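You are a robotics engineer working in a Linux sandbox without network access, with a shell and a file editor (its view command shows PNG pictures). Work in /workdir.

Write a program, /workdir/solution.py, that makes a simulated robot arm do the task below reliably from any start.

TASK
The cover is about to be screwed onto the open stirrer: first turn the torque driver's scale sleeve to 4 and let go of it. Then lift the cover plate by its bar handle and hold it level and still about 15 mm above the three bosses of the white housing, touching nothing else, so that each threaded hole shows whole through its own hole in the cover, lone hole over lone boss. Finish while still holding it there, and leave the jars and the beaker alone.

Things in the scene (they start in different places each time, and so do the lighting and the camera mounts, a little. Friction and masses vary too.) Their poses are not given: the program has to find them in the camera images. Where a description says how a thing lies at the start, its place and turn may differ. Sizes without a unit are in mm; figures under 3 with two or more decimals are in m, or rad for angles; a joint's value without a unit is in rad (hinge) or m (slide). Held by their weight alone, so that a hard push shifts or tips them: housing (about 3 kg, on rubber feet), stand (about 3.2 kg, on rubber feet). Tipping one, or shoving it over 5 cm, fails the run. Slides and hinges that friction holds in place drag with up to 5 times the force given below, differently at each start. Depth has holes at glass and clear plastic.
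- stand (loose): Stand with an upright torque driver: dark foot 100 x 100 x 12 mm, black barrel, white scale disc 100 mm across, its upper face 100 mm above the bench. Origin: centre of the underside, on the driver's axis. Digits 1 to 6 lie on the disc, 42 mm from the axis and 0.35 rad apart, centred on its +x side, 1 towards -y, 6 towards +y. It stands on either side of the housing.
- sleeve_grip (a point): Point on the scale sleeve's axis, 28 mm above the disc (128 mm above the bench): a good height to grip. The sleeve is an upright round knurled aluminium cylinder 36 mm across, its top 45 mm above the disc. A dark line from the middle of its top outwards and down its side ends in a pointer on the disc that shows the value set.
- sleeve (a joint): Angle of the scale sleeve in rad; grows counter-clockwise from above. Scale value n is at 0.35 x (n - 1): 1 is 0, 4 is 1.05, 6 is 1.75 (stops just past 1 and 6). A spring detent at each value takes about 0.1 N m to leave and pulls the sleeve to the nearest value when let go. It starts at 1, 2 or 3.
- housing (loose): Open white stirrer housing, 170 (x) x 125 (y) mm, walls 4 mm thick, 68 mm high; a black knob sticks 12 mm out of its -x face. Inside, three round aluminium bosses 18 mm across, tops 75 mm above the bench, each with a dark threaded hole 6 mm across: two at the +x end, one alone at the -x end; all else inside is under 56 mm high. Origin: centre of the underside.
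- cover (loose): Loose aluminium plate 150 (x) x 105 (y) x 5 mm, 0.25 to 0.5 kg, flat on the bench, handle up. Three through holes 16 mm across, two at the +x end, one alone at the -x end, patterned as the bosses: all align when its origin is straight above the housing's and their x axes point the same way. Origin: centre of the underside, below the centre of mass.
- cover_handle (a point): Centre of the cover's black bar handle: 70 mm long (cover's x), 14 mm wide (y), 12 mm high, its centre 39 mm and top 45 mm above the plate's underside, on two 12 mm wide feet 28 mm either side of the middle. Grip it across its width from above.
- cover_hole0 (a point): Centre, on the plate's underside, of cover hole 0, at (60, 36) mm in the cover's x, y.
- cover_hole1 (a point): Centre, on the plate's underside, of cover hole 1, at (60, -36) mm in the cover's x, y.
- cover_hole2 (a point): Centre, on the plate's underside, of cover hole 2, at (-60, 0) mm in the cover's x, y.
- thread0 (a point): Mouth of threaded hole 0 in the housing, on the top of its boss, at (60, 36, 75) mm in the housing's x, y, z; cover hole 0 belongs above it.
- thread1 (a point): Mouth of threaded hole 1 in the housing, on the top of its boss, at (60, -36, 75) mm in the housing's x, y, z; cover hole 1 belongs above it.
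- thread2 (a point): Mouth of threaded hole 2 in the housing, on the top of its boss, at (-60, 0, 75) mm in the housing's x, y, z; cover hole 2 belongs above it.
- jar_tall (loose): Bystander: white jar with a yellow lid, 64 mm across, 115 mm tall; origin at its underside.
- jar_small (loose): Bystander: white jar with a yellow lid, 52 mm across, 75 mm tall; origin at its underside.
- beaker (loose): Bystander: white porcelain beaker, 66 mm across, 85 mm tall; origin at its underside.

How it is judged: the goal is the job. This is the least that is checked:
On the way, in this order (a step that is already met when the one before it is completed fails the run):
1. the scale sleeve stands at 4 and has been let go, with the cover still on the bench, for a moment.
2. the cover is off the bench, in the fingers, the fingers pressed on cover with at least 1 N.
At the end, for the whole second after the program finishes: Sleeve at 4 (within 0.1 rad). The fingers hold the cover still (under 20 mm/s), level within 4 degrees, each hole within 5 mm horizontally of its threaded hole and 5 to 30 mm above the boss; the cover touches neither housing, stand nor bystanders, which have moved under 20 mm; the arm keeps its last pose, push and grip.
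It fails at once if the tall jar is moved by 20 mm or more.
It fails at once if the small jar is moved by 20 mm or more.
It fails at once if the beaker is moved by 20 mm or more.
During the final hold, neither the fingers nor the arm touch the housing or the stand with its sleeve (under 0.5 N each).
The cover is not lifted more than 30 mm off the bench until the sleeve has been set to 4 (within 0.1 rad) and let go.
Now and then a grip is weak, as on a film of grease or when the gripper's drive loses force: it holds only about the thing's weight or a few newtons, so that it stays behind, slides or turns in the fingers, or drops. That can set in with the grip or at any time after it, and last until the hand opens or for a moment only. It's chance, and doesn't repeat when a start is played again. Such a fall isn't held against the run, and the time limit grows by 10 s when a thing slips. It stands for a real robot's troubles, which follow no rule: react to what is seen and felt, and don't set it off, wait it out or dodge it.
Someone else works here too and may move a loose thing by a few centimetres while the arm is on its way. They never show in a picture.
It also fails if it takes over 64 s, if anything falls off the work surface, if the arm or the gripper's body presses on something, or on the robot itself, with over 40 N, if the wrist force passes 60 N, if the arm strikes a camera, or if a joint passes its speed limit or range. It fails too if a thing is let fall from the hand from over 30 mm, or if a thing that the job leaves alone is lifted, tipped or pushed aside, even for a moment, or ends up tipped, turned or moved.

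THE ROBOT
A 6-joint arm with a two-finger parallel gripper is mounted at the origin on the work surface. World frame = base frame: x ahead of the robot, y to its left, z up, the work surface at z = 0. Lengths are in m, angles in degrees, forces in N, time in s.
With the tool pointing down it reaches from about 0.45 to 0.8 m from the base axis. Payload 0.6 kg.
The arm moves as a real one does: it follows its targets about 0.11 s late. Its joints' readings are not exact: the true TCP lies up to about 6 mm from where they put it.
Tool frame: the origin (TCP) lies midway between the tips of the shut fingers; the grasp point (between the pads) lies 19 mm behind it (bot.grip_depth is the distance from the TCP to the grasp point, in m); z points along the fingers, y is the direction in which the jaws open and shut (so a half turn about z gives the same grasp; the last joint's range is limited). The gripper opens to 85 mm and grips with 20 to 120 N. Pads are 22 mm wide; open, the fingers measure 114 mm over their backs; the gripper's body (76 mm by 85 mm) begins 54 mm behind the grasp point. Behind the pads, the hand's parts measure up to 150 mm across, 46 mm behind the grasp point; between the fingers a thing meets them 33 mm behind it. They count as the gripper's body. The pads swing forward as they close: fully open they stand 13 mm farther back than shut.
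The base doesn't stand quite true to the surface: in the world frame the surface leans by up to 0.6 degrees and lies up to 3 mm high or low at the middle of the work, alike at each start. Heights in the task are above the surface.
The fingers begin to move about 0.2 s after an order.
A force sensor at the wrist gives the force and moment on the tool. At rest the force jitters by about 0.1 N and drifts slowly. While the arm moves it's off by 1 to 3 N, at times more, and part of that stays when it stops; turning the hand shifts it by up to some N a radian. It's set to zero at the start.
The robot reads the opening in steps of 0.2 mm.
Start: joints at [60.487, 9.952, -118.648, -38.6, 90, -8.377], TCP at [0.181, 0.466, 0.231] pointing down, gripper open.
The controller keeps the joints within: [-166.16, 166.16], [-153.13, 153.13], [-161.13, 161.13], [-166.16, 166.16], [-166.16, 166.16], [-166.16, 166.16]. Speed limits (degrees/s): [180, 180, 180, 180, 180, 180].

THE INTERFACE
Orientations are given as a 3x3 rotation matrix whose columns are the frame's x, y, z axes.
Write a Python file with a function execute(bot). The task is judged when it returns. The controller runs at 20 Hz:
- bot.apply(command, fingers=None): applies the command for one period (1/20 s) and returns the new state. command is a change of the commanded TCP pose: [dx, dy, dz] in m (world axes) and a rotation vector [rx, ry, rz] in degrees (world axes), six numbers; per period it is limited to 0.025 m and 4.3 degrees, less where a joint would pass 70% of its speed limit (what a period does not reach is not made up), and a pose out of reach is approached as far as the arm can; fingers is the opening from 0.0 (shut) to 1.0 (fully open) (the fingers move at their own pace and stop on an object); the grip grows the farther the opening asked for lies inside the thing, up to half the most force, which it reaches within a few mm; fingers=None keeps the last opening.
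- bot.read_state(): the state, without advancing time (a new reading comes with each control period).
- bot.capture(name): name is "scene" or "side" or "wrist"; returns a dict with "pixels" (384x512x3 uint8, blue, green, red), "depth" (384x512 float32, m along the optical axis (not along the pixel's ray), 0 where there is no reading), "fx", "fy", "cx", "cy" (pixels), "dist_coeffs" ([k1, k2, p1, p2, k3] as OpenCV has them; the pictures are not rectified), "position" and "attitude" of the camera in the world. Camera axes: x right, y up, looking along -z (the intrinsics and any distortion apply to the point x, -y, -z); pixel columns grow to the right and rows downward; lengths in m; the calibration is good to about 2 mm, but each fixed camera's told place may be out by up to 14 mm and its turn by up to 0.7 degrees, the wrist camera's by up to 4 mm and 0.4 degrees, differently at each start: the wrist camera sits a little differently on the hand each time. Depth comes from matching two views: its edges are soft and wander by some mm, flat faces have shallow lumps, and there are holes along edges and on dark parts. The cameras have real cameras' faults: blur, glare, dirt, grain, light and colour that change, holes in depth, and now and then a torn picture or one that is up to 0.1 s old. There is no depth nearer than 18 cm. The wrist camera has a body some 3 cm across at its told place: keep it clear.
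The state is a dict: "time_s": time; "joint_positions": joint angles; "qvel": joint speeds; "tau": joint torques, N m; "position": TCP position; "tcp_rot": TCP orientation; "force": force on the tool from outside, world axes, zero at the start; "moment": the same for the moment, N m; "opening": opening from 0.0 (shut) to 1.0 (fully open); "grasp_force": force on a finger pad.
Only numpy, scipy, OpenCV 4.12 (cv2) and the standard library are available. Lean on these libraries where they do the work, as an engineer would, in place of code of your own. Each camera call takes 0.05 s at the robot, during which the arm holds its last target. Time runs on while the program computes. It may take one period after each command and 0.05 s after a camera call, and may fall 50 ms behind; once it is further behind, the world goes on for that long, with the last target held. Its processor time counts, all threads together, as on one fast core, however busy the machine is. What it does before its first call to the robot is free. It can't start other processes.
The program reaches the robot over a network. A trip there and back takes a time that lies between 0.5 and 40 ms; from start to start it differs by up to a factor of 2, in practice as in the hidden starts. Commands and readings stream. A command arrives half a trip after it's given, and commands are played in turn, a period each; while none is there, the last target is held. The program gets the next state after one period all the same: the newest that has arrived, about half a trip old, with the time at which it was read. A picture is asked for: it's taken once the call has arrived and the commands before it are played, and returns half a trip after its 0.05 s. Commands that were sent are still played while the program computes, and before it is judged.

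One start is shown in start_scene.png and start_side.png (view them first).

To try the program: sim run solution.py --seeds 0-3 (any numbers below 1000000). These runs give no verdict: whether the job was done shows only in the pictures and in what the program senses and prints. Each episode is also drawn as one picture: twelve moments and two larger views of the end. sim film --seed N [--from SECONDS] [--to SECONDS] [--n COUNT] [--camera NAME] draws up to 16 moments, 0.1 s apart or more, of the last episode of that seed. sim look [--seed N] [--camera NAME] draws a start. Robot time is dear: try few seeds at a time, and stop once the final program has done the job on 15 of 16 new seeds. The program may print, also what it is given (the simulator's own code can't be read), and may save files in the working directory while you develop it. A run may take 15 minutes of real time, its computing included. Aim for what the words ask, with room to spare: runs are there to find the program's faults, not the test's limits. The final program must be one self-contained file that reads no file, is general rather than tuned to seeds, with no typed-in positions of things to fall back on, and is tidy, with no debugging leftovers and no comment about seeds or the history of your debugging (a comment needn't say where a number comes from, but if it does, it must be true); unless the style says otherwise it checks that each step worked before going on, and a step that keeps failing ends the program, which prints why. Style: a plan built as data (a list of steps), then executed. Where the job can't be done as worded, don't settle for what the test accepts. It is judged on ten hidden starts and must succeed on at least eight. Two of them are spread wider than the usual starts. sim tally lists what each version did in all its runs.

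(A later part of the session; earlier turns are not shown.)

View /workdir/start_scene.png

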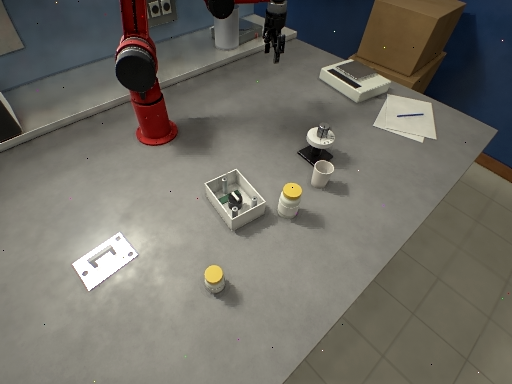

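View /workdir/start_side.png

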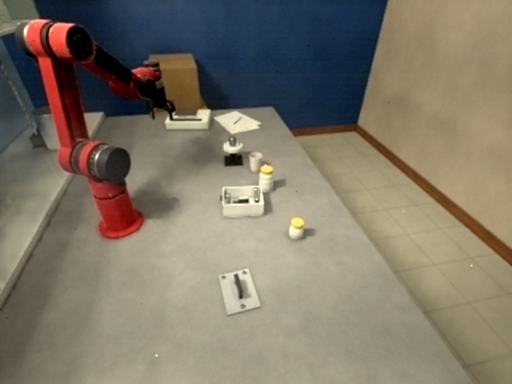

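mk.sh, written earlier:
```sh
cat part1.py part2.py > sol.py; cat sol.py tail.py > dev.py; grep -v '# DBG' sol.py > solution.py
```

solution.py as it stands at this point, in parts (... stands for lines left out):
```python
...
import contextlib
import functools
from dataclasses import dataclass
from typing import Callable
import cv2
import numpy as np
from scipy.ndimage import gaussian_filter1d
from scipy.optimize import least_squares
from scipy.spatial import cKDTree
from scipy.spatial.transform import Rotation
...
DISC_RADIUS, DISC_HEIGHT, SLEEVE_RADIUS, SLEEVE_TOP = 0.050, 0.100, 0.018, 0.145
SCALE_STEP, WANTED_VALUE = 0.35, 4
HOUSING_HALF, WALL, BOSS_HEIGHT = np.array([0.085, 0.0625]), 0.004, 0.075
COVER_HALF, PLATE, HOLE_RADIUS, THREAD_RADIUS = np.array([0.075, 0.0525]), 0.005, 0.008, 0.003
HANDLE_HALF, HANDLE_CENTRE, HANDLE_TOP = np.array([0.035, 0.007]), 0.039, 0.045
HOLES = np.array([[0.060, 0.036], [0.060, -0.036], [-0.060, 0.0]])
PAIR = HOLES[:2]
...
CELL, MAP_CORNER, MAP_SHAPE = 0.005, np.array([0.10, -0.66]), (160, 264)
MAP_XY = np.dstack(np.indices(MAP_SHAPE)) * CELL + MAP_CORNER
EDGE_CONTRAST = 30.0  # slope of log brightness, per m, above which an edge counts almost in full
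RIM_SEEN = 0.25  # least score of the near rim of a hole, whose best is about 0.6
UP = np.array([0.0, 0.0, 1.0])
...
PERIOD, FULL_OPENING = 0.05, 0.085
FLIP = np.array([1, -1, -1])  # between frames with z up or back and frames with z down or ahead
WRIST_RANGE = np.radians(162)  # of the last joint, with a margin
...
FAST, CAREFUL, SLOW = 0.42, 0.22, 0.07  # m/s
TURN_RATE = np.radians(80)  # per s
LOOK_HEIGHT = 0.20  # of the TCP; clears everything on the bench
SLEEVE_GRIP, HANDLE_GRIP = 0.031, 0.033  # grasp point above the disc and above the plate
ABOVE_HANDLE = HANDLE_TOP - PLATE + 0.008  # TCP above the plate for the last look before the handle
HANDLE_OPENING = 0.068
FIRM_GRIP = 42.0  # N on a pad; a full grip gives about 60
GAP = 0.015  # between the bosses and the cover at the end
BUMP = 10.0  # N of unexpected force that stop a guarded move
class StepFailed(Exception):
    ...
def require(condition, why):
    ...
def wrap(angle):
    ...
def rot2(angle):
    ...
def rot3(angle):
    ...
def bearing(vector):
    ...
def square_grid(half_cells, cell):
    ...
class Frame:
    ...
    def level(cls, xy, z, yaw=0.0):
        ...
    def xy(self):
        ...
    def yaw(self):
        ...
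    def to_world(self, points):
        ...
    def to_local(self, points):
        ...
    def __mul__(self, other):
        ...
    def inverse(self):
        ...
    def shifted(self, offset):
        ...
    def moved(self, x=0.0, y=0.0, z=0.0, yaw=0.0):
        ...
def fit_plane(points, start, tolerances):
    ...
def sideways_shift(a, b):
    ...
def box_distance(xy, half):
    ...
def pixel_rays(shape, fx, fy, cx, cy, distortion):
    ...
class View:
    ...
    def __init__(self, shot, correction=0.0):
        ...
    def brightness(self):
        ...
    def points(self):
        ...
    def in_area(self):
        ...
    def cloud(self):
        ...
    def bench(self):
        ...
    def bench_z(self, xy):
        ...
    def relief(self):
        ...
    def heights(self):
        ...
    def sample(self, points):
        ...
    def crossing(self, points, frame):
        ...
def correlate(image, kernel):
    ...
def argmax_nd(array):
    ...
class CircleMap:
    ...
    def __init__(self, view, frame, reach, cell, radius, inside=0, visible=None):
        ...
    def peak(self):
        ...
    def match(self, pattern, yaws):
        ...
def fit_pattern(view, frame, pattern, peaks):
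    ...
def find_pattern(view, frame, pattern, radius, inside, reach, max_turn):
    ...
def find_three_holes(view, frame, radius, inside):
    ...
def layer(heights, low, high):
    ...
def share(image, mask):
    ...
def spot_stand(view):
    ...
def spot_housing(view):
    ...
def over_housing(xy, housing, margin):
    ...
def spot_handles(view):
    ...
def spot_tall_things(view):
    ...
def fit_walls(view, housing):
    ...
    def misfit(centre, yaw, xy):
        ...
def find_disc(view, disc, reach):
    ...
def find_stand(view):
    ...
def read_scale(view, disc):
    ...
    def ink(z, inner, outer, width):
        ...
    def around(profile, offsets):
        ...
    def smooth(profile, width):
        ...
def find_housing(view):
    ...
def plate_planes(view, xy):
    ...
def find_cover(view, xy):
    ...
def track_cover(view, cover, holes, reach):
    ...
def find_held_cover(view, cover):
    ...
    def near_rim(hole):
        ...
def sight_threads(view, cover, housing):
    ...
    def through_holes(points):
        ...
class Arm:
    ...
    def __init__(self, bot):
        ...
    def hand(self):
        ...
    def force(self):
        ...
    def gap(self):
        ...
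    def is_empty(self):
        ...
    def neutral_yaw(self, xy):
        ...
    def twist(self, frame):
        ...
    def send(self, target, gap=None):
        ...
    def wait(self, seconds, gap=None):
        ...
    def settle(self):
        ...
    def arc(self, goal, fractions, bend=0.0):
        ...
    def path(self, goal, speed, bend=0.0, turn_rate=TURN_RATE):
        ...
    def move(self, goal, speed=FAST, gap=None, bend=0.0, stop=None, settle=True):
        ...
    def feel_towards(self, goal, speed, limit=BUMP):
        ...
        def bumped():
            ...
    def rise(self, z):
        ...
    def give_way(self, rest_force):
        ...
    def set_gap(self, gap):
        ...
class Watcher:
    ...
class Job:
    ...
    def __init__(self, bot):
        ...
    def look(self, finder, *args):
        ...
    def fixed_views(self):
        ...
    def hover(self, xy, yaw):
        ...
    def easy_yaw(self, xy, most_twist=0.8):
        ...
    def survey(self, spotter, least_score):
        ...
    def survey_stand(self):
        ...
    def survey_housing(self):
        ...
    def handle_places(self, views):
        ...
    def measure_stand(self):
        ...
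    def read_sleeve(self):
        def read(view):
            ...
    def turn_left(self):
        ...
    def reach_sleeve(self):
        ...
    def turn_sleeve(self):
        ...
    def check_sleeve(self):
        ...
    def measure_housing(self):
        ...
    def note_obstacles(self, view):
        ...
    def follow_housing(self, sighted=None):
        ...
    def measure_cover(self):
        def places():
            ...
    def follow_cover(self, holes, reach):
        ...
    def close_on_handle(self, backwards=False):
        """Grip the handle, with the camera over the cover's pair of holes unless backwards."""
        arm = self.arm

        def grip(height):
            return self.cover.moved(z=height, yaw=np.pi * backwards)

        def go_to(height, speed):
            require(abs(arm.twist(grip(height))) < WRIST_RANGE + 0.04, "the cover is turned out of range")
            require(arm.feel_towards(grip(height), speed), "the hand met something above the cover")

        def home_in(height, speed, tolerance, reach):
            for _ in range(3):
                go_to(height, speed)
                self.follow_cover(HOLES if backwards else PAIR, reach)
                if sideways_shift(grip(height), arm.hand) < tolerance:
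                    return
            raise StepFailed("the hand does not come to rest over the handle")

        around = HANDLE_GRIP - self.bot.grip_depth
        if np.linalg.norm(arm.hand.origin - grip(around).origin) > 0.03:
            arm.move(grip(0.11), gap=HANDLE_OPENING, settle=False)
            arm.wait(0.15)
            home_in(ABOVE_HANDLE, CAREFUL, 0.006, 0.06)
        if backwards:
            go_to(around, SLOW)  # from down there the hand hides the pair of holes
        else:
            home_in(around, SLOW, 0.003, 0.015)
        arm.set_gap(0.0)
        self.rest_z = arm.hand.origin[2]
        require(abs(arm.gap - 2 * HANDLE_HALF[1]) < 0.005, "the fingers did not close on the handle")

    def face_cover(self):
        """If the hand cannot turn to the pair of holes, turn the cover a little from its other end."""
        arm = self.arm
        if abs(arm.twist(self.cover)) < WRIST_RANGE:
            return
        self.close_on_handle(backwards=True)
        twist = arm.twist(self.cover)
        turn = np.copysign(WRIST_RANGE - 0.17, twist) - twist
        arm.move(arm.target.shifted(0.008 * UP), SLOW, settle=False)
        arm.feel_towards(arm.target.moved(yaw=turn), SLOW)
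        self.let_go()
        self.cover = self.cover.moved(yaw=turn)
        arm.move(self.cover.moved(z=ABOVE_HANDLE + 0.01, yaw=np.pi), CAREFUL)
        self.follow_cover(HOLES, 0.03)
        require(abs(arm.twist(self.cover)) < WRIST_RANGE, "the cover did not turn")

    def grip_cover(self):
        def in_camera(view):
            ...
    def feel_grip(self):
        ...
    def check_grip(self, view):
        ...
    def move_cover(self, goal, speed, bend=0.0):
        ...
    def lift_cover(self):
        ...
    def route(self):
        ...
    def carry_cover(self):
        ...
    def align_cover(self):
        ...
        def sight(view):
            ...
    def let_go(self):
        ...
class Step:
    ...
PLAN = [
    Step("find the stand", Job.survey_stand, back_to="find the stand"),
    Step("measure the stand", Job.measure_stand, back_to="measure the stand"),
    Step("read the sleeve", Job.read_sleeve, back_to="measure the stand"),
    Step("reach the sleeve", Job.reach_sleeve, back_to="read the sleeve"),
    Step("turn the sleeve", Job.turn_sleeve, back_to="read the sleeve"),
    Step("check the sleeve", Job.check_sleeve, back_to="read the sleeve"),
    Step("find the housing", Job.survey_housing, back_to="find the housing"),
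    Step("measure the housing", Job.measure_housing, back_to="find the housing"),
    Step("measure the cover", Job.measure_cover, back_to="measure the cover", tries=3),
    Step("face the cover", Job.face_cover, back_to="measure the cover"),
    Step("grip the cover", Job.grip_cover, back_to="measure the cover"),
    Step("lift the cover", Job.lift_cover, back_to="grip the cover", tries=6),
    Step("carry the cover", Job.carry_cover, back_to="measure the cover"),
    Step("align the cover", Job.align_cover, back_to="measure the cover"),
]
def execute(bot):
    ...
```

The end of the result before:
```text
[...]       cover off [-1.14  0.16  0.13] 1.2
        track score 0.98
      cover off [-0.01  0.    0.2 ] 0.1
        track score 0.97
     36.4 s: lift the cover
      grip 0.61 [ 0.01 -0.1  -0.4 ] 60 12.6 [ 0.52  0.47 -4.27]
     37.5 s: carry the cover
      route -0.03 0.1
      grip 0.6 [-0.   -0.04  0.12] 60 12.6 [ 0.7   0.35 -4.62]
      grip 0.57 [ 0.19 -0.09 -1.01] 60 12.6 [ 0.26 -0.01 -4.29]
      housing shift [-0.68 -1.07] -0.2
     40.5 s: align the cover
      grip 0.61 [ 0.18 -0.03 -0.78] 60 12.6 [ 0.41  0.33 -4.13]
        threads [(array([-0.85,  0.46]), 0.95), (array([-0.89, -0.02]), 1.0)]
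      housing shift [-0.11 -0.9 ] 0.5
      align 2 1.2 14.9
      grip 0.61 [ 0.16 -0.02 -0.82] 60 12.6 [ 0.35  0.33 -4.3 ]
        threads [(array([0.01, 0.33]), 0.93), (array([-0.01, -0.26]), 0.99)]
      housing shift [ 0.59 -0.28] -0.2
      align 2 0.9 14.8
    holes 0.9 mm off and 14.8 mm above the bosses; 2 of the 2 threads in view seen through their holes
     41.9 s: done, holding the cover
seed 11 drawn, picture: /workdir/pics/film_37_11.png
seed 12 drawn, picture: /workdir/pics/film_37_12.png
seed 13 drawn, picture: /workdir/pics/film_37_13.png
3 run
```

```bash
cd /workdir; python3 - <<'E'
def rep(t,a,b):
    assert t.count(a)==1,(t.count(a),a); return t.replace(a,b)
t=open('part2.py').read()
t=rep(t,'''        arm = self.arm
        hand = goal * self.carried.inverse() * arm.hand
        arrived = arm.move(Frame.level(hand.xy, hand.origin[2], hand.yaw), speed, bend=bend, stop=arm.is_empty)
        self.cover_xy = arm.hand.xy
        require(arrived, "the cover has left the fingers")
''','''        def dropped():
            if self.arm.state["grasp_force"] > FIRM_GRIP:
                self.cover_xy = self.arm.hand.xy
            return self.arm.is_empty()

        hand = goal * self.carried.inverse() * self.arm.hand
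        arrived = self.arm.move(Frame.level(hand.xy, hand.origin[2], hand.yaw), speed, bend=bend, stop=dropped)
        if not arrived:
            self.cover_xy = (self.cover_xy + self.arm.hand.xy) / 2
        require(arrived, "the cover has left the fingers")
''')
open('part2.py','w').write(t)
E
sh mk.sh; cat solution.py; awk 'length>112' solution.py
```

```text
"""Set the torque driver's sleeve to 4, then hold the cover 15 mm above the stirrer's bosses.

The fixed cameras give rough places, the wrist camera exact ones. The job is the list PLAN at the
end of this file: each step checks its own result and names the step to go back to if it fails.
Lengths are in m and angles in rad.
"""
import contextlib
import functools
from dataclasses import dataclass
from typing import Callable

import cv2
import numpy as np
from scipy.ndimage import gaussian_filter1d
from scipy.optimize import least_squares
from scipy.spatial import cKDTree
from scipy.spatial.transform import Rotation

cv2.setNumThreads(1)

# The things.
DISC_RADIUS, DISC_HEIGHT, SLEEVE_RADIUS, SLEEVE_TOP = 0.050, 0.100, 0.018, 0.145
SCALE_STEP, WANTED_VALUE = 0.35, 4
HOUSING_HALF, WALL, BOSS_HEIGHT = np.array([0.085, 0.0625]), 0.004, 0.075
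COVER_HALF, PLATE, HOLE_RADIUS, THREAD_RADIUS = np.array([0.075, 0.0525]), 0.005, 0.008, 0.003
HANDLE_HALF, HANDLE_CENTRE, HANDLE_TOP = np.array([0.035, 0.007]), 0.039, 0.045
HOLES = np.array([[0.060, 0.036], [0.060, -0.036], [-0.060, 0.0]])
PAIR = HOLES[:2]

# The top-down height map of the work area.
CELL, MAP_CORNER, MAP_SHAPE = 0.005, np.array([0.10, -0.66]), (160, 264)
MAP_XY = np.dstack(np.indices(MAP_SHAPE)) * CELL + MAP_CORNER

EDGE_CONTRAST = 30.0  # slope of log brightness, per m, above which an edge counts almost in full
RIM_SEEN = 0.25  # least score of the near rim of a hole, whose best is about 0.6
UP = np.array([0.0, 0.0, 1.0])

# The robot.
PERIOD, FULL_OPENING = 0.05, 0.085
FLIP = np.array([1, -1, -1])  # between frames with z up or back and frames with z down or ahead
WRIST_RANGE = np.radians(162)  # of the last joint, with a margin

# The motions.
FAST, CAREFUL, SLOW = 0.42, 0.22, 0.07  # m/s
TURN_RATE = np.radians(80)  # per s
LOOK_HEIGHT = 0.20  # of the TCP; clears everything on the bench
SLEEVE_GRIP, HANDLE_GRIP = 0.031, 0.033  # grasp point above the disc and above the plate
ABOVE_HANDLE = HANDLE_TOP - PLATE + 0.008  # TCP above the plate for the last look before the handle
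HANDLE_OPENING = 0.068
FIRM_GRIP = 42.0  # N on a pad; a full grip gives about 60
GAP = 0.015  # between the bosses and the cover at the end
BUMP = 10.0  # N of unexpected force that stop a guarded move


class StepFailed(Exception):
    """A step did not get its result; the message says why."""


def require(condition, why):
    if not condition:
        raise StepFailed(why)


# ---------------------------------------------------------------- geometry

def wrap(angle):
    return (angle + np.pi) % (2 * np.pi) - np.pi


def rot2(angle):
    c, s = np.cos(angle), np.sin(angle)
    return np.array([[c, -s], [s, c]])


def rot3(angle):
    return Rotation.from_rotvec(UP * angle).as_matrix()


def bearing(vector):
    return float(np.arctan2(vector[1], vector[0]))


def square_grid(half_cells, cell):
    axis = np.arange(-half_cells, half_cells + 1) * cell
    return np.dstack(np.meshgrid(axis, axis, indexing="ij"))


@dataclass
class Frame:
    """A place and an orientation, whose columns are the frame's axes."""
    origin: np.ndarray
    axes: np.ndarray

    @classmethod
    def level(cls, xy, z, yaw=0.0):
        return cls(np.array([xy[0], xy[1], z]), rot3(yaw))

    @property
    def xy(self):
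        return self.origin[:2]

    @property
    def yaw(self):
        return bearing(self.axes[:, 0])

    def to_world(self, points):
        """Points are (x, y, z), or (x, y) in the frame's own plane."""
        points = np.asarray(points)
        return points @ self.axes.T[:points.shape[-1]] + self.origin

    def to_local(self, points):
        return (points - self.origin) @ self.axes

    def __mul__(self, other):
        return Frame(self.to_world(other.origin), self.axes @ other.axes)

    def inverse(self):
        return Frame(-self.origin @ self.axes, self.axes.T)

    def shifted(self, offset):
        return Frame(self.origin + offset, self.axes)

    def moved(self, x=0.0, y=0.0, z=0.0, yaw=0.0):
        return Frame(self.to_world([x, y, z]), self.axes @ rot3(yaw))


def fit_plane(points, start, tolerances):
    """Coefficients (a, b, c) of z = ax + by + c through the points ever closer to it."""
    design, plane = np.c_[points[:, :2], np.ones(len(points))], np.asarray(start)
    for tolerance in tolerances:
        near = np.abs(design @ plane - points[:, 2]) < tolerance
        require(near.sum() > 30, "too little depth to fit a plane")
        plane = np.linalg.lstsq(design[near], points[near, 2], rcond=None)[0]
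    return plane


def sideways_shift(a, b):
    """The largest horizontal distance between the three holes as two frames place them."""
    return np.linalg.norm((a.to_world(HOLES) - b.to_world(HOLES))[:, :2], axis=1).max()


def box_distance(xy, half):
    """How far points lie outside a centred rectangle, along the worse axis."""
    return (np.abs(xy) - half).max(axis=-1)


# ---------------------------------------------------------------- pictures

@functools.lru_cache(None)
def pixel_rays(shape, fx, fy, cx, cy, distortion):
    matrix = np.array([[fx, 0, cx], [0, fy, cy], [0, 0, 1]])
    pixels = np.dstack(np.indices(shape)[::-1]).astype(np.float32).reshape(-1, 1, 2)
    flat = cv2.undistortPoints(pixels, matrix, np.array(distortion)).reshape(*shape, 2)
    return np.dstack([flat, np.ones(shape, np.float32)])


class View:
    """One picture, with the camera's frame in OpenCV's convention."""

    def __init__(self, shot, correction=0.0):
        self.shot = shot
        self.camera = Frame(np.asarray(shot["position"]) + correction,
                            np.asarray(shot["attitude"]) * FLIP)

    @functools.cached_property
    def brightness(self):
        """Log grey, so that contrast does not depend on the light; dead pixels are removed."""
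        grey = cv2.cvtColor(self.shot["pixels"], cv2.COLOR_BGR2GRAY)
        return np.log(cv2.medianBlur(grey, 3) * np.float32(0.5) + grey * np.float32(0.5) + 8)

    @functools.cached_property
    def points(self):
        """The world point at each pixel; one without depth is at the camera."""
        shot = self.shot
        rays = pixel_rays(shot["depth"].shape, shot["fx"], shot["fy"], shot["cx"], shot["cy"],
                          tuple(shot["dist_coeffs"]))
        return self.camera.to_world(rays * shot["depth"][..., None])

    @functools.cached_property
    def in_area(self):
        """The pixels that show the work area, up to a little above the tallest thing."""
        x, y, z = self.points.transpose(2, 0, 1)
        (x0, y0), (x1, y1) = MAP_XY[0, 0], MAP_XY[-1, -1]
        return ((self.shot["depth"] > 0) & (x > x0) & (x < x1) & (y > y0) & (y < y1)
                & (np.hypot(x, y) > 0.28) & (z > -0.04) & (z < 0.19))

    @functools.cached_property
    def cloud(self):
        return self.points[self.in_area]

    @functools.cached_property
    def bench(self):
        low = self.cloud[self.cloud[:, 2] < 0.03][::9]
        require(len(low) > 100, "the bench is not in the picture")
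        return fit_plane(low, [0, 0, np.median(low[:, 2])], (0.02, 0.008, 0.004, 0.003))

    def bench_z(self, xy):
        return xy @ self.bench[:2] + self.bench[2]

    @functools.cached_property
    def relief(self):
        """The cloud, with z measured from the bench."""
        return self.cloud - np.outer(self.bench_z(self.cloud[:, :2]), UP)

    @functools.cached_property
    def heights(self):
        cells = np.rint((self.relief[:, :2] - MAP_CORNER) / CELL).astype(int)
        heights = np.zeros(MAP_SHAPE)
        np.maximum.at(heights, tuple(cells.T), self.relief[:, 2])
        return heights

    def sample(self, points):
        """Brightness where a 2-D array of world points is seen."""
        shot, local = self.shot, self.camera.to_local(points)
        flat = local[..., :2] / local[..., 2:]
        k1, k2, _, _, k3 = shot["dist_coeffs"]
        r2 = (flat ** 2).sum(axis=-1, keepdims=True)
        pixels = flat * (1 + r2 * (k1 + r2 * (k2 + r2 * k3))) * [shot["fx"], shot["fy"]]
        pixels = (pixels + [shot["cx"], shot["cy"]]).astype(np.float32)
        return cv2.remap(self.brightness, pixels, None, cv2.INTER_LINEAR,
                         borderMode=cv2.BORDER_REPLICATE)

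    def crossing(self, points, frame):
        """Where the lines of sight to world points meet a frame's plane, in that frame."""
        eye, local = frame.to_local(self.camera.origin), frame.to_local(points)
        return eye[:2] + (local - eye)[..., :2] * eye[2] / (eye[2] - local[..., 2:])


def correlate(image, kernel):
    return cv2.filter2D(image.astype(np.float32), -1, kernel.astype(np.float32),
                        borderType=cv2.BORDER_CONSTANT)


def argmax_nd(array):
    return np.unravel_index(array.argmax(), array.shape)


class CircleMap:
    """How well a circle's edge is seen around each point of a plane, from 0 to 1.

    inside is +1 for a bright disc, -1 for a dark one and 0 if it may be either. visible, if
    given, tells which world points of the plane the camera can see.
    """

    def __init__(self, view, frame, reach, cell, radius, inside=0, visible=None):
        self.reach, self.cell, self.half = reach, cell, int((reach + radius) / cell) + 3
        points = frame.to_world(square_grid(self.half, cell))
        image = cv2.GaussianBlur(view.sample(points), (0, 0), 0.8)
        slope = np.array(np.gradient(image))
        slope /= np.sqrt((slope ** 2).sum(axis=0) + (EDGE_CONTRAST * cell) ** 2)
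        if visible is not None:
            slope *= visible(points)
        offsets = square_grid(int(radius / cell) + 3, cell).transpose(2, 0, 1)
        distance = np.maximum(np.hypot(*offsets), 1e-9)
        ring = np.exp(-0.5 * ((distance - radius) / (0.8 * cell)) ** 2)
        normal = offsets / distance
        if inside:
            normal *= -inside
        else:
            slope, normal = ([v[0] ** 2 - v[1] ** 2, 2 * v[0] * v[1]] for v in (slope, normal))
        self.score = sum(correlate(s, n * ring / ring.sum()) for s, n in zip(slope, normal))

    def peak(self):
        """The best centre within reach, to a fraction of a cell, and its score."""
        grid = square_grid(self.half, self.cell)[1:-1, 1:-1]
        allowed = np.linalg.norm(grid, axis=2) <= self.reach
        i, j = argmax_nd(np.where(allowed, self.score[1:-1, 1:-1], -1))
        patch = self.score[i:i + 3, j:j + 3]
        shift = [(c - a) / (2 * max(2 * b - a - c, 1e-6)) for a, b, c in (patch[:, 1], patch[1])]
        return grid[i, j] + np.clip(shift, -1, 1) * self.cell, float(patch[1, 1])

    def match(self, pattern, yaws):
        """Place and yaw at which all the pattern's points lie on circles."""
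        score = np.sqrt(np.clip(cv2.dilate(self.score, np.ones((3, 3))), 0, None))
        pad = int(np.linalg.norm(pattern, axis=1).max() / self.cell) + 1
        padded, size, best = np.pad(score, pad), len(score), (-1.0, None, None)
        for yaw in yaws:
            shifts = np.rint(pattern @ rot2(yaw).T / self.cell).astype(int) + pad
            total = sum(padded[i:i + size, j:j + size] for i, j in shifts)
            if total.max() > best[0]:
                best = total.max(), np.array(argmax_nd(total)), yaw
        return (best[1] - self.half) * self.cell, best[2]


def fit_pattern(view, frame, pattern, peaks):
    """The frame of a pattern, given the offset and score of each of its circles in a nearby frame.

    The result is parallel to that frame; the pattern's apparent size tells how far off it lies.
    Also returns the weakest circle's score, or 0 if the circles do not form the pattern.
    """
    offsets, scores = zip(*peaks)
    seen = pattern + offsets
    centre, seen_centre = pattern.mean(axis=0), seen.mean(axis=0)
    wanted, got = (pattern - centre) @ [1, 1j], (seen - seen_centre) @ [1, 1j]
    ratio = np.vdot(wanted, got) / np.vdot(wanted, wanted)
    eye = frame.to_local(view.camera.origin)
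    middle = eye + (np.r_[seen_centre, 0] - eye) / abs(ratio)
    fitted = frame.moved(*middle, np.angle(ratio)).moved(*-centre)
    return fitted, min(scores) if np.abs(got - ratio * wanted).max() < 0.0012 else 0.0


def find_pattern(view, frame, pattern, radius, inside, reach, max_turn):
    """Look for a pattern of circles near a frame; returns what fit_pattern does."""
    centre = pattern.mean(axis=0)
    frame, span = frame.moved(*centre), np.linalg.norm(pattern - centre, axis=1).max()
    coarse = CircleMap(view, frame, span + reach, 0.001, radius, inside)
    xy, yaw = coarse.match(pattern - centre, np.arange(-max_turn, max_turn, np.radians(1)))
    frame = frame.moved(*xy, yaw=yaw).moved(*-centre)
    peaks = [CircleMap(view, frame.moved(*point), 0.003, 0.0004, radius, inside).peak() for point in pattern]
    return fit_pattern(view, frame, pattern, peaks)


def find_three_holes(view, frame, radius, inside):
    """The pattern of the three holes near a frame that may be half a turn out."""
    return max((find_pattern(view, frame.moved(yaw=end), HOLES, radius, inside, 0.012, 0.17)
                for end in (0, np.pi)), key=lambda found: found[1])


# ---------------------------------------------------------------- rough places, from depth

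def layer(heights, low, high):
    return cv2.dilate(((heights > low) & (heights < high)).astype(np.float32), np.ones((2, 2)))


def share(image, mask):
    return np.clip(correlate(image, mask / mask.sum()), 0, None)


def spot_stand(view):
    """Score and place of the best disc with a sleeve on it."""
    radius = np.linalg.norm(square_grid(11, CELL), axis=2)
    disc = share(layer(view.heights, DISC_HEIGHT - 0.01, DISC_HEIGHT + 0.01),
                 (radius > SLEEVE_RADIUS) & (radius < DISC_RADIUS))
    sleeve = share(layer(view.heights, SLEEVE_TOP - 0.017, SLEEVE_TOP + 0.015), radius < SLEEVE_RADIUS)
    score = np.sqrt(disc * sleeve)
    return score.max(), MAP_XY[argmax_nd(score)]


def spot_housing(view):
    """Score and frame of the best housing rim; its yaw may be half a turn out."""
    rim, best = layer(view.heights, 0.05, 0.082), (-1.0, None)
    for yaw in np.radians(np.arange(-90, 90, 7.5)):
        outline = box_distance(square_grid(22, CELL) @ rot2(yaw), HOUSING_HALF - WALL / 2)
        score = share(rim, np.abs(outline) < CELL)
        if score.max() > best[0]:
            best = score.max(), Frame.level(MAP_XY[argmax_nd(score)], 0.0, yaw)
    return best


def over_housing(xy, housing, margin):
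    return box_distance((xy - housing.xy) @ housing.axes[:2, :2], HOUSING_HALF) < margin


def spot_handles(view):
    """(size, place) of each lump as high as the handle that is not the blurred edge of a taller thing."""
    xy = view.points[..., :2]
    height = np.where(view.shot["depth"] > 0, view.points[..., 2] - view.bench_z(xy), 0)
    tall = cv2.dilate((height > 0.056).astype(np.uint8), np.ones((7, 7))) > 0
    near_tall = cv2.dilate((view.heights > 0.056).astype(np.uint8),
                           cv2.getStructuringElement(cv2.MORPH_ELLIPSE, (9, 9))) > 0
< truncated lines 361-780 >
....feel_towards(goal, speed), "the hand met something above the sleeve")
                self.disc = self.look(find_disc, self.disc, reach)
                self.stand_xy = self.disc.xy
                if np.linalg.norm(self.disc.xy - self.arm.hand.xy) < tolerance:
                    break
            else:
                raise StepFailed("the hand does not come to rest over the sleeve")

    def turn_sleeve(self):
        """Close gently and turn, giving way sideways so that the stand is not rocked."""
        arm, width = self.arm, 2 * SLEEVE_RADIUS
        arm.set_gap(width + 0.008)
        rest_force = arm.force
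        for gap in np.r_[np.linspace(width + 0.007, width - 0.008, 12), np.zeros(6)]:
            arm.send(arm.target.shifted(arm.give_way(rest_force)), gap)
        require(abs(arm.gap - width) < 0.005, "the fingers did not close on the sleeve")
        drift = np.zeros(3)
        for frame in list(arm.path(arm.target.moved(yaw=self.turn_left()), SLOW, turn_rate=0.6 * TURN_RATE)):
            drift += arm.give_way(rest_force)
            arm.send(frame.shifted(drift))
        for _ in range(6):
            arm.send(arm.target.shifted(arm.give_way(rest_force)))
        arm.set_gap(FULL_OPENING)
        require(arm.gap > width + 0.02, "the fingers did not let go of the sleeve")

    def check_sleeve(self):
        self.read_sleeve()
        require(abs(self.turn_left()) < 0.05, f"the sleeve is not at {WANTED_VALUE}")

    # -- the housing

    def measure_housing(self):
        """Measure it with the wrist camera, and note where a fixed camera has it meanwhile."""
        backwards = abs(self.arm.twist(self.housing)) > np.pi / 2
        self.hover(self.housing.xy, self.housing.yaw + np.pi * backwards)
        before, views = self.look(find_housing), self.fixed_views()
        self.housing = self.look(find_housing)
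        require(sideways_shift(before, self.housing) < 0.002, "the housing moved between two looks")
        require(abs(self.arm.twist(self.housing)) < WRIST_RANGE, "the housing is turned out of the hand's range")
        self.cover_xy = next(iter(self.handle_places(views.values())), None)
        for name, view in views.items():
            with contextlib.suppress(StepFailed):
                seen = fit_walls(view, self.housing)
                self.watcher = Watcher(name, self.housing.xy - seen.xy, wrap(self.housing.yaw - seen.yaw))
                self.note_obstacles(view)
                return
        raise StepFailed("neither fixed camera sees the housing's walls")

    def note_obstacles(self, view):
        """Remember the tall things that the watcher sees, apart from the housing and the hand."""
        points = spot_tall_things(view) + np.r_[self.watcher.shift, 0]
        keep = (~over_housing(points[:, :2], self.housing, 0.015)
                & (np.linalg.norm(points[:, :2] - self.arm.hand.xy, axis=1) > 0.105))
        self.obstacles = np.r_[self.obstacles, points[keep]]

    def follow_housing(self, sighted=None):
        """Update the housing's frame from the watcher; returns whether it bears out a sighting."""
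        watcher, housing = self.watcher, self.housing
        with contextlib.suppress(StepFailed):
            seen = fit_walls(View(self.bot.capture(watcher.name)), housing.shifted(np.r_[-watcher.shift, 0]))
            housing = Frame.level(seen.xy + watcher.shift, housing.origin[2], seen.yaw + watcher.turn)
        if sighted is not None and sideways_shift(sighted, housing) < 0.007:
            self.housing = sighted
            return True
        if sideways_shift(self.housing, housing) > 0.004:
            print("the housing has been moved")
            self.housing = housing
        return False

    # -- the cover

    def measure_cover(self):
        def places():
            if self.cover_xy is not None:
                yield self.cover_xy
            yield from self.handle_places(self.fixed_views().values())

        for xy in places():
            near = np.linalg.norm(xy - self.arm.target.xy) < 0.1
            self.hover(xy, self.easy_yaw(xy, 2.5) if near else self.easy_yaw(xy))
            with contextlib.suppress(StepFailed):
                self.cover = self.look(find_cover, xy)
                self.cover_xy = self.cover.xy
                return
        raise StepFailed("the cover is not to be found")

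    def follow_cover(self, holes, reach):
        self.cover = self.look(track_cover, self.cover, holes, reach)
        self.cover_xy = self.cover.xy

    def close_on_handle(self, backwards=False):
        """Grip the handle, with the camera over the cover's pair of holes unless backwards."""
        arm = self.arm

        def grip(height):
            return self.cover.moved(z=height, yaw=np.pi * backwards)

        def go_to(height, speed):
            require(abs(arm.twist(grip(height))) < WRIST_RANGE + 0.04, "the cover is turned out of range")
            require(arm.feel_towards(grip(height), speed), "the hand met something above the cover")

        def home_in(height, speed, tolerance, reach):
            for _ in range(3):
                go_to(height, speed)
                self.follow_cover(HOLES if backwards else PAIR, reach)
                if sideways_shift(grip(height), arm.hand) < tolerance:
                    return
            raise StepFailed("the hand does not come to rest over the handle")

        around = HANDLE_GRIP - self.bot.grip_depth
        if np.linalg.norm(arm.hand.origin - grip(around).origin) > 0.03:
            arm.move(grip(0.11), gap=HANDLE_OPENING, settle=False)
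            arm.wait(0.15)
            home_in(ABOVE_HANDLE, CAREFUL, 0.006, 0.06)
        if backwards:
            go_to(around, SLOW)  # from down there the hand hides the pair of holes
        else:
            home_in(around, SLOW, 0.003, 0.015)
        arm.set_gap(0.0)
        self.rest_z = arm.hand.origin[2]
        require(abs(arm.gap - 2 * HANDLE_HALF[1]) < 0.005, "the fingers did not close on the handle")

    def face_cover(self):
        """If the hand cannot turn to the pair of holes, turn the cover a little from its other end."""
        arm = self.arm
        if abs(arm.twist(self.cover)) < WRIST_RANGE:
            return
        self.close_on_handle(backwards=True)
        twist = arm.twist(self.cover)
        turn = np.copysign(WRIST_RANGE - 0.17, twist) - twist
        arm.move(arm.target.shifted(0.008 * UP), SLOW, settle=False)
        arm.feel_towards(arm.target.moved(yaw=turn), SLOW)
        self.let_go()
        self.cover = self.cover.moved(yaw=turn)
        arm.move(self.cover.moved(z=ABOVE_HANDLE + 0.01, yaw=np.pi), CAREFUL)
        self.follow_cover(HOLES, 0.03)
        require(abs(arm.twist(self.cover)) < WRIST_RANGE, "the cover did not turn")

    def grip_cover(self):
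        def in_camera(view):
            self.cover, score = find_held_cover(view, track_cover(view, self.cover, PAIR, 0.01))
            require(score > RIM_SEEN, "the cover's holes are not seen")
            return view.camera.inverse() * self.cover

        self.close_on_handle()
        self.in_camera = self.look(in_camera)
        self.carried = self.cover

    def feel_grip(self):
        require(not self.arm.is_empty(), "the cover has left the fingers")
        require(self.arm.state["grasp_force"] > FIRM_GRIP, "the grip has gone weak")

    def check_grip(self, view):
        """Update the carried cover's frame and make sure that it sits in the fingers as when gripped.

        Returns how far it seems to have slid down, or None if its holes blend with what is below.
        """
        self.carried = view.camera * self.in_camera
        found, score = find_held_cover(view, self.carried)
        slip = self.carried.to_local(found.to_world(PAIR)) - np.c_[PAIR, [0, 0]]
        self.feel_grip()
        if score < RIM_SEEN:
            return None
        require((np.abs(slip) < [0.0013, 0.0015, 0.003]).all(), "the cover has slipped in the fingers")
        return -slip[:, 2].mean()

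    def move_cover(self, goal, speed, bend=0.0):
        """Take the cover's upper face to a level frame; stops if the fingers come up empty."""
        def dropped():
            if self.arm.state["grasp_force"] > FIRM_GRIP:
                self.cover_xy = self.arm.hand.xy
            return self.arm.is_empty()

        hand = goal * self.carried.inverse() * self.arm.hand
        arrived = self.arm.move(Frame.level(hand.xy, hand.origin[2], hand.yaw), speed, bend=bend, stop=dropped)
        if not arrived:
            self.cover_xy = (self.cover_xy + self.arm.hand.xy) / 2
        require(arrived, "the cover has left the fingers")

    def lift_cover(self):
        self.feel_grip()
        require(self.arm.feel_towards(self.arm.target.shifted(0.02 * UP), SLOW, 2 * BUMP), "the cover is caught")
        self.look(self.check_grip)

    def route(self):
        """Bend and height of the way to the housing: round tall things if possible, else over them."""
        reach, choices = np.linalg.norm(COVER_HALF), []
        for bend in (0.0, -0.03, 0.03, -0.06, 0.06, -0.09):
            way = self.arm.arc(self.housing, np.linspace(0, 1, 21), bend)[:, :2]
            radii = np.linalg.norm(way, axis=1)
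            if bend and (radii.min() < min(0.43, radii[0], radii[-1]) or radii.max() > 0.75):
                continue
            distance = cKDTree(way).query(self.obstacles[:, :2])[0]
            tops = np.sort(np.r_[np.full(8, BOSS_HEIGHT), self.obstacles[distance < reach + 0.025, 2]])
            crowding = (reach + 0.02 - distance).clip(0).sum()
            choices.append((crowding + 3 * abs(bend), bend, tops[-8]))  # the highest few may be noise
        _, bend, top = min(choices)
        return bend, top + 0.025

    def carry_cover(self):
        self.note_obstacles(View(self.bot.capture(self.watcher.name)))
        bend, height = self.route()
        z = self.housing.origin[2] - BOSS_HEIGHT + height + PLATE
        self.move_cover(Frame.level(self.carried.xy, max(z, self.carried.origin[2]), self.carried.yaw), CAREFUL)
        self.look(self.check_grip)
        self.move_cover(Frame.level(self.housing.xy, z, self.housing.yaw), CAREFUL, bend)
        self.rest_z = self.arm.hand.origin[2] - (height - BOSS_HEIGHT)
        self.look(self.check_grip)
        self.follow_housing()

    def align_cover(self):
        """Steer by the threads seen through the holes, until two looks find it right and still."""
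        def sight(view):
            slip = self.check_grip(view)
            require(slip is not None, "the cover's holes are not where they were gripped")
            return slip, *sight_threads(view, self.carried, self.housing)

        last_slip = None
        for _ in range(10):
            if last_slip is None:
                self.move_cover(self.housing.moved(z=GAP + PLATE), CAREFUL / 2)
            else:
                self.arm.wait(0.3)
            slip, sighted, threads = self.look(sight)
            if not self.follow_housing(sighted):
                threads = 0
            offset = sideways_shift(self.carried, self.housing)
            gap = self.carried.origin[2] - PLATE - self.housing.origin[2]
            if offset > 0.0015 or abs(gap - GAP) > 0.002:
                last_slip = None
            elif last_slip is None:
                last_slip = slip
            else:
                require(abs(slip - last_slip) < 0.0008, "the cover is creeping in the fingers")
                self.arm.wait(PERIOD)
                self.feel_grip()
                print(f"holes {offset * 1e3:.1f} mm off and {gap * 1e3:.1f} mm above the bosses; "
                      f"{threads} of the 2 threads in view seen through their holes")
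                return
        raise StepFailed("the holes do not come to rest over the threads")

    def let_go(self):
        """Set down the cover if it is in the fingers, and open them."""
        arm = self.arm
        if self.rest_z is not None and not arm.is_empty():
            for clearance, speed in ((0.035, CAREFUL), (0.0, SLOW / 2)):
                drop = self.rest_z + clearance - arm.target.origin[2]
                if drop < 0 and not arm.feel_towards(arm.target.shifted(drop * UP), speed):
                    break
            self.cover_xy = arm.hand.xy
        self.rest_z = None
        if arm.gap < 0.05:
            arm.set_gap(HANDLE_OPENING)


# ---------------------------------------------------------------- the plan

@dataclass(frozen=True)
class Step:
    name: str
    action: Callable
    back_to: str  # where the plan goes on after this step has failed and the hand has let go
    tries: int = 4


PLAN = [
    Step("find the stand", Job.survey_stand, back_to="find the stand"),
    Step("measure the stand", Job.measure_stand, back_to="measure the stand"),
    Step("read the sleeve", Job.read_sleeve, back_to="measure the stand"),
    Step("reach the sleeve", Job.reach_sleeve, back_to="read the sleeve"),
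    Step("turn the sleeve", Job.turn_sleeve, back_to="read the sleeve"),
    Step("check the sleeve", Job.check_sleeve, back_to="read the sleeve"),
    Step("find the housing", Job.survey_housing, back_to="find the housing"),
    Step("measure the housing", Job.measure_housing, back_to="find the housing"),
    Step("measure the cover", Job.measure_cover, back_to="measure the cover", tries=3),
    Step("face the cover", Job.face_cover, back_to="measure the cover"),
    Step("grip the cover", Job.grip_cover, back_to="measure the cover"),
    Step("lift the cover", Job.lift_cover, back_to="grip the cover", tries=6),
    Step("carry the cover", Job.carry_cover, back_to="measure the cover"),
    Step("align the cover", Job.align_cover, back_to="measure the cover"),
]


def execute(bot):
    job, names = Job(bot), [step.name for step in PLAN]
    failures, index = dict.fromkeys(names, 0), 0
    while index < len(PLAN):
        step = PLAN[index]
        print(f"{job.arm.state['time_s']:5.1f} s: {step.name}")
        try:
            step.action(job)
            index += 1
        except StepFailed as why:
            print(f"could not {step.name}: {why}")
            failures[step.name] += 1
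            job.let_go()
            if failures[step.name] == step.tries:
                print(f"giving up after {step.tries} tries to {step.name}")
                return
            index = names.index(step.back_to)
    print(f"{job.arm.state['time_s']:5.1f} s: done, holding the cover")
    return [(len(lump), lump.mean(axis=0)) for lump in lumps if len(lump) > 8 and lump.std(axis=0).max() < 0.035]
        top = local[(np.abs(local[:, 2] - (HANDLE_TOP - PLATE)) < 0.004) & (box_distance(local[:, :2], 0.14) < 0)]
        if self.move(goal, speed, stop=bumped, settle=False) and self.move(goal, speed, stop=bumped, settle=False):
        require(abs(self.arm.twist(self.housing)) < WRIST_RANGE, "the housing is turned out of the hand's range")
        require(self.arm.feel_towards(self.arm.target.shifted(0.02 * UP), SLOW, 2 * BUMP), "the cover is caught")
```

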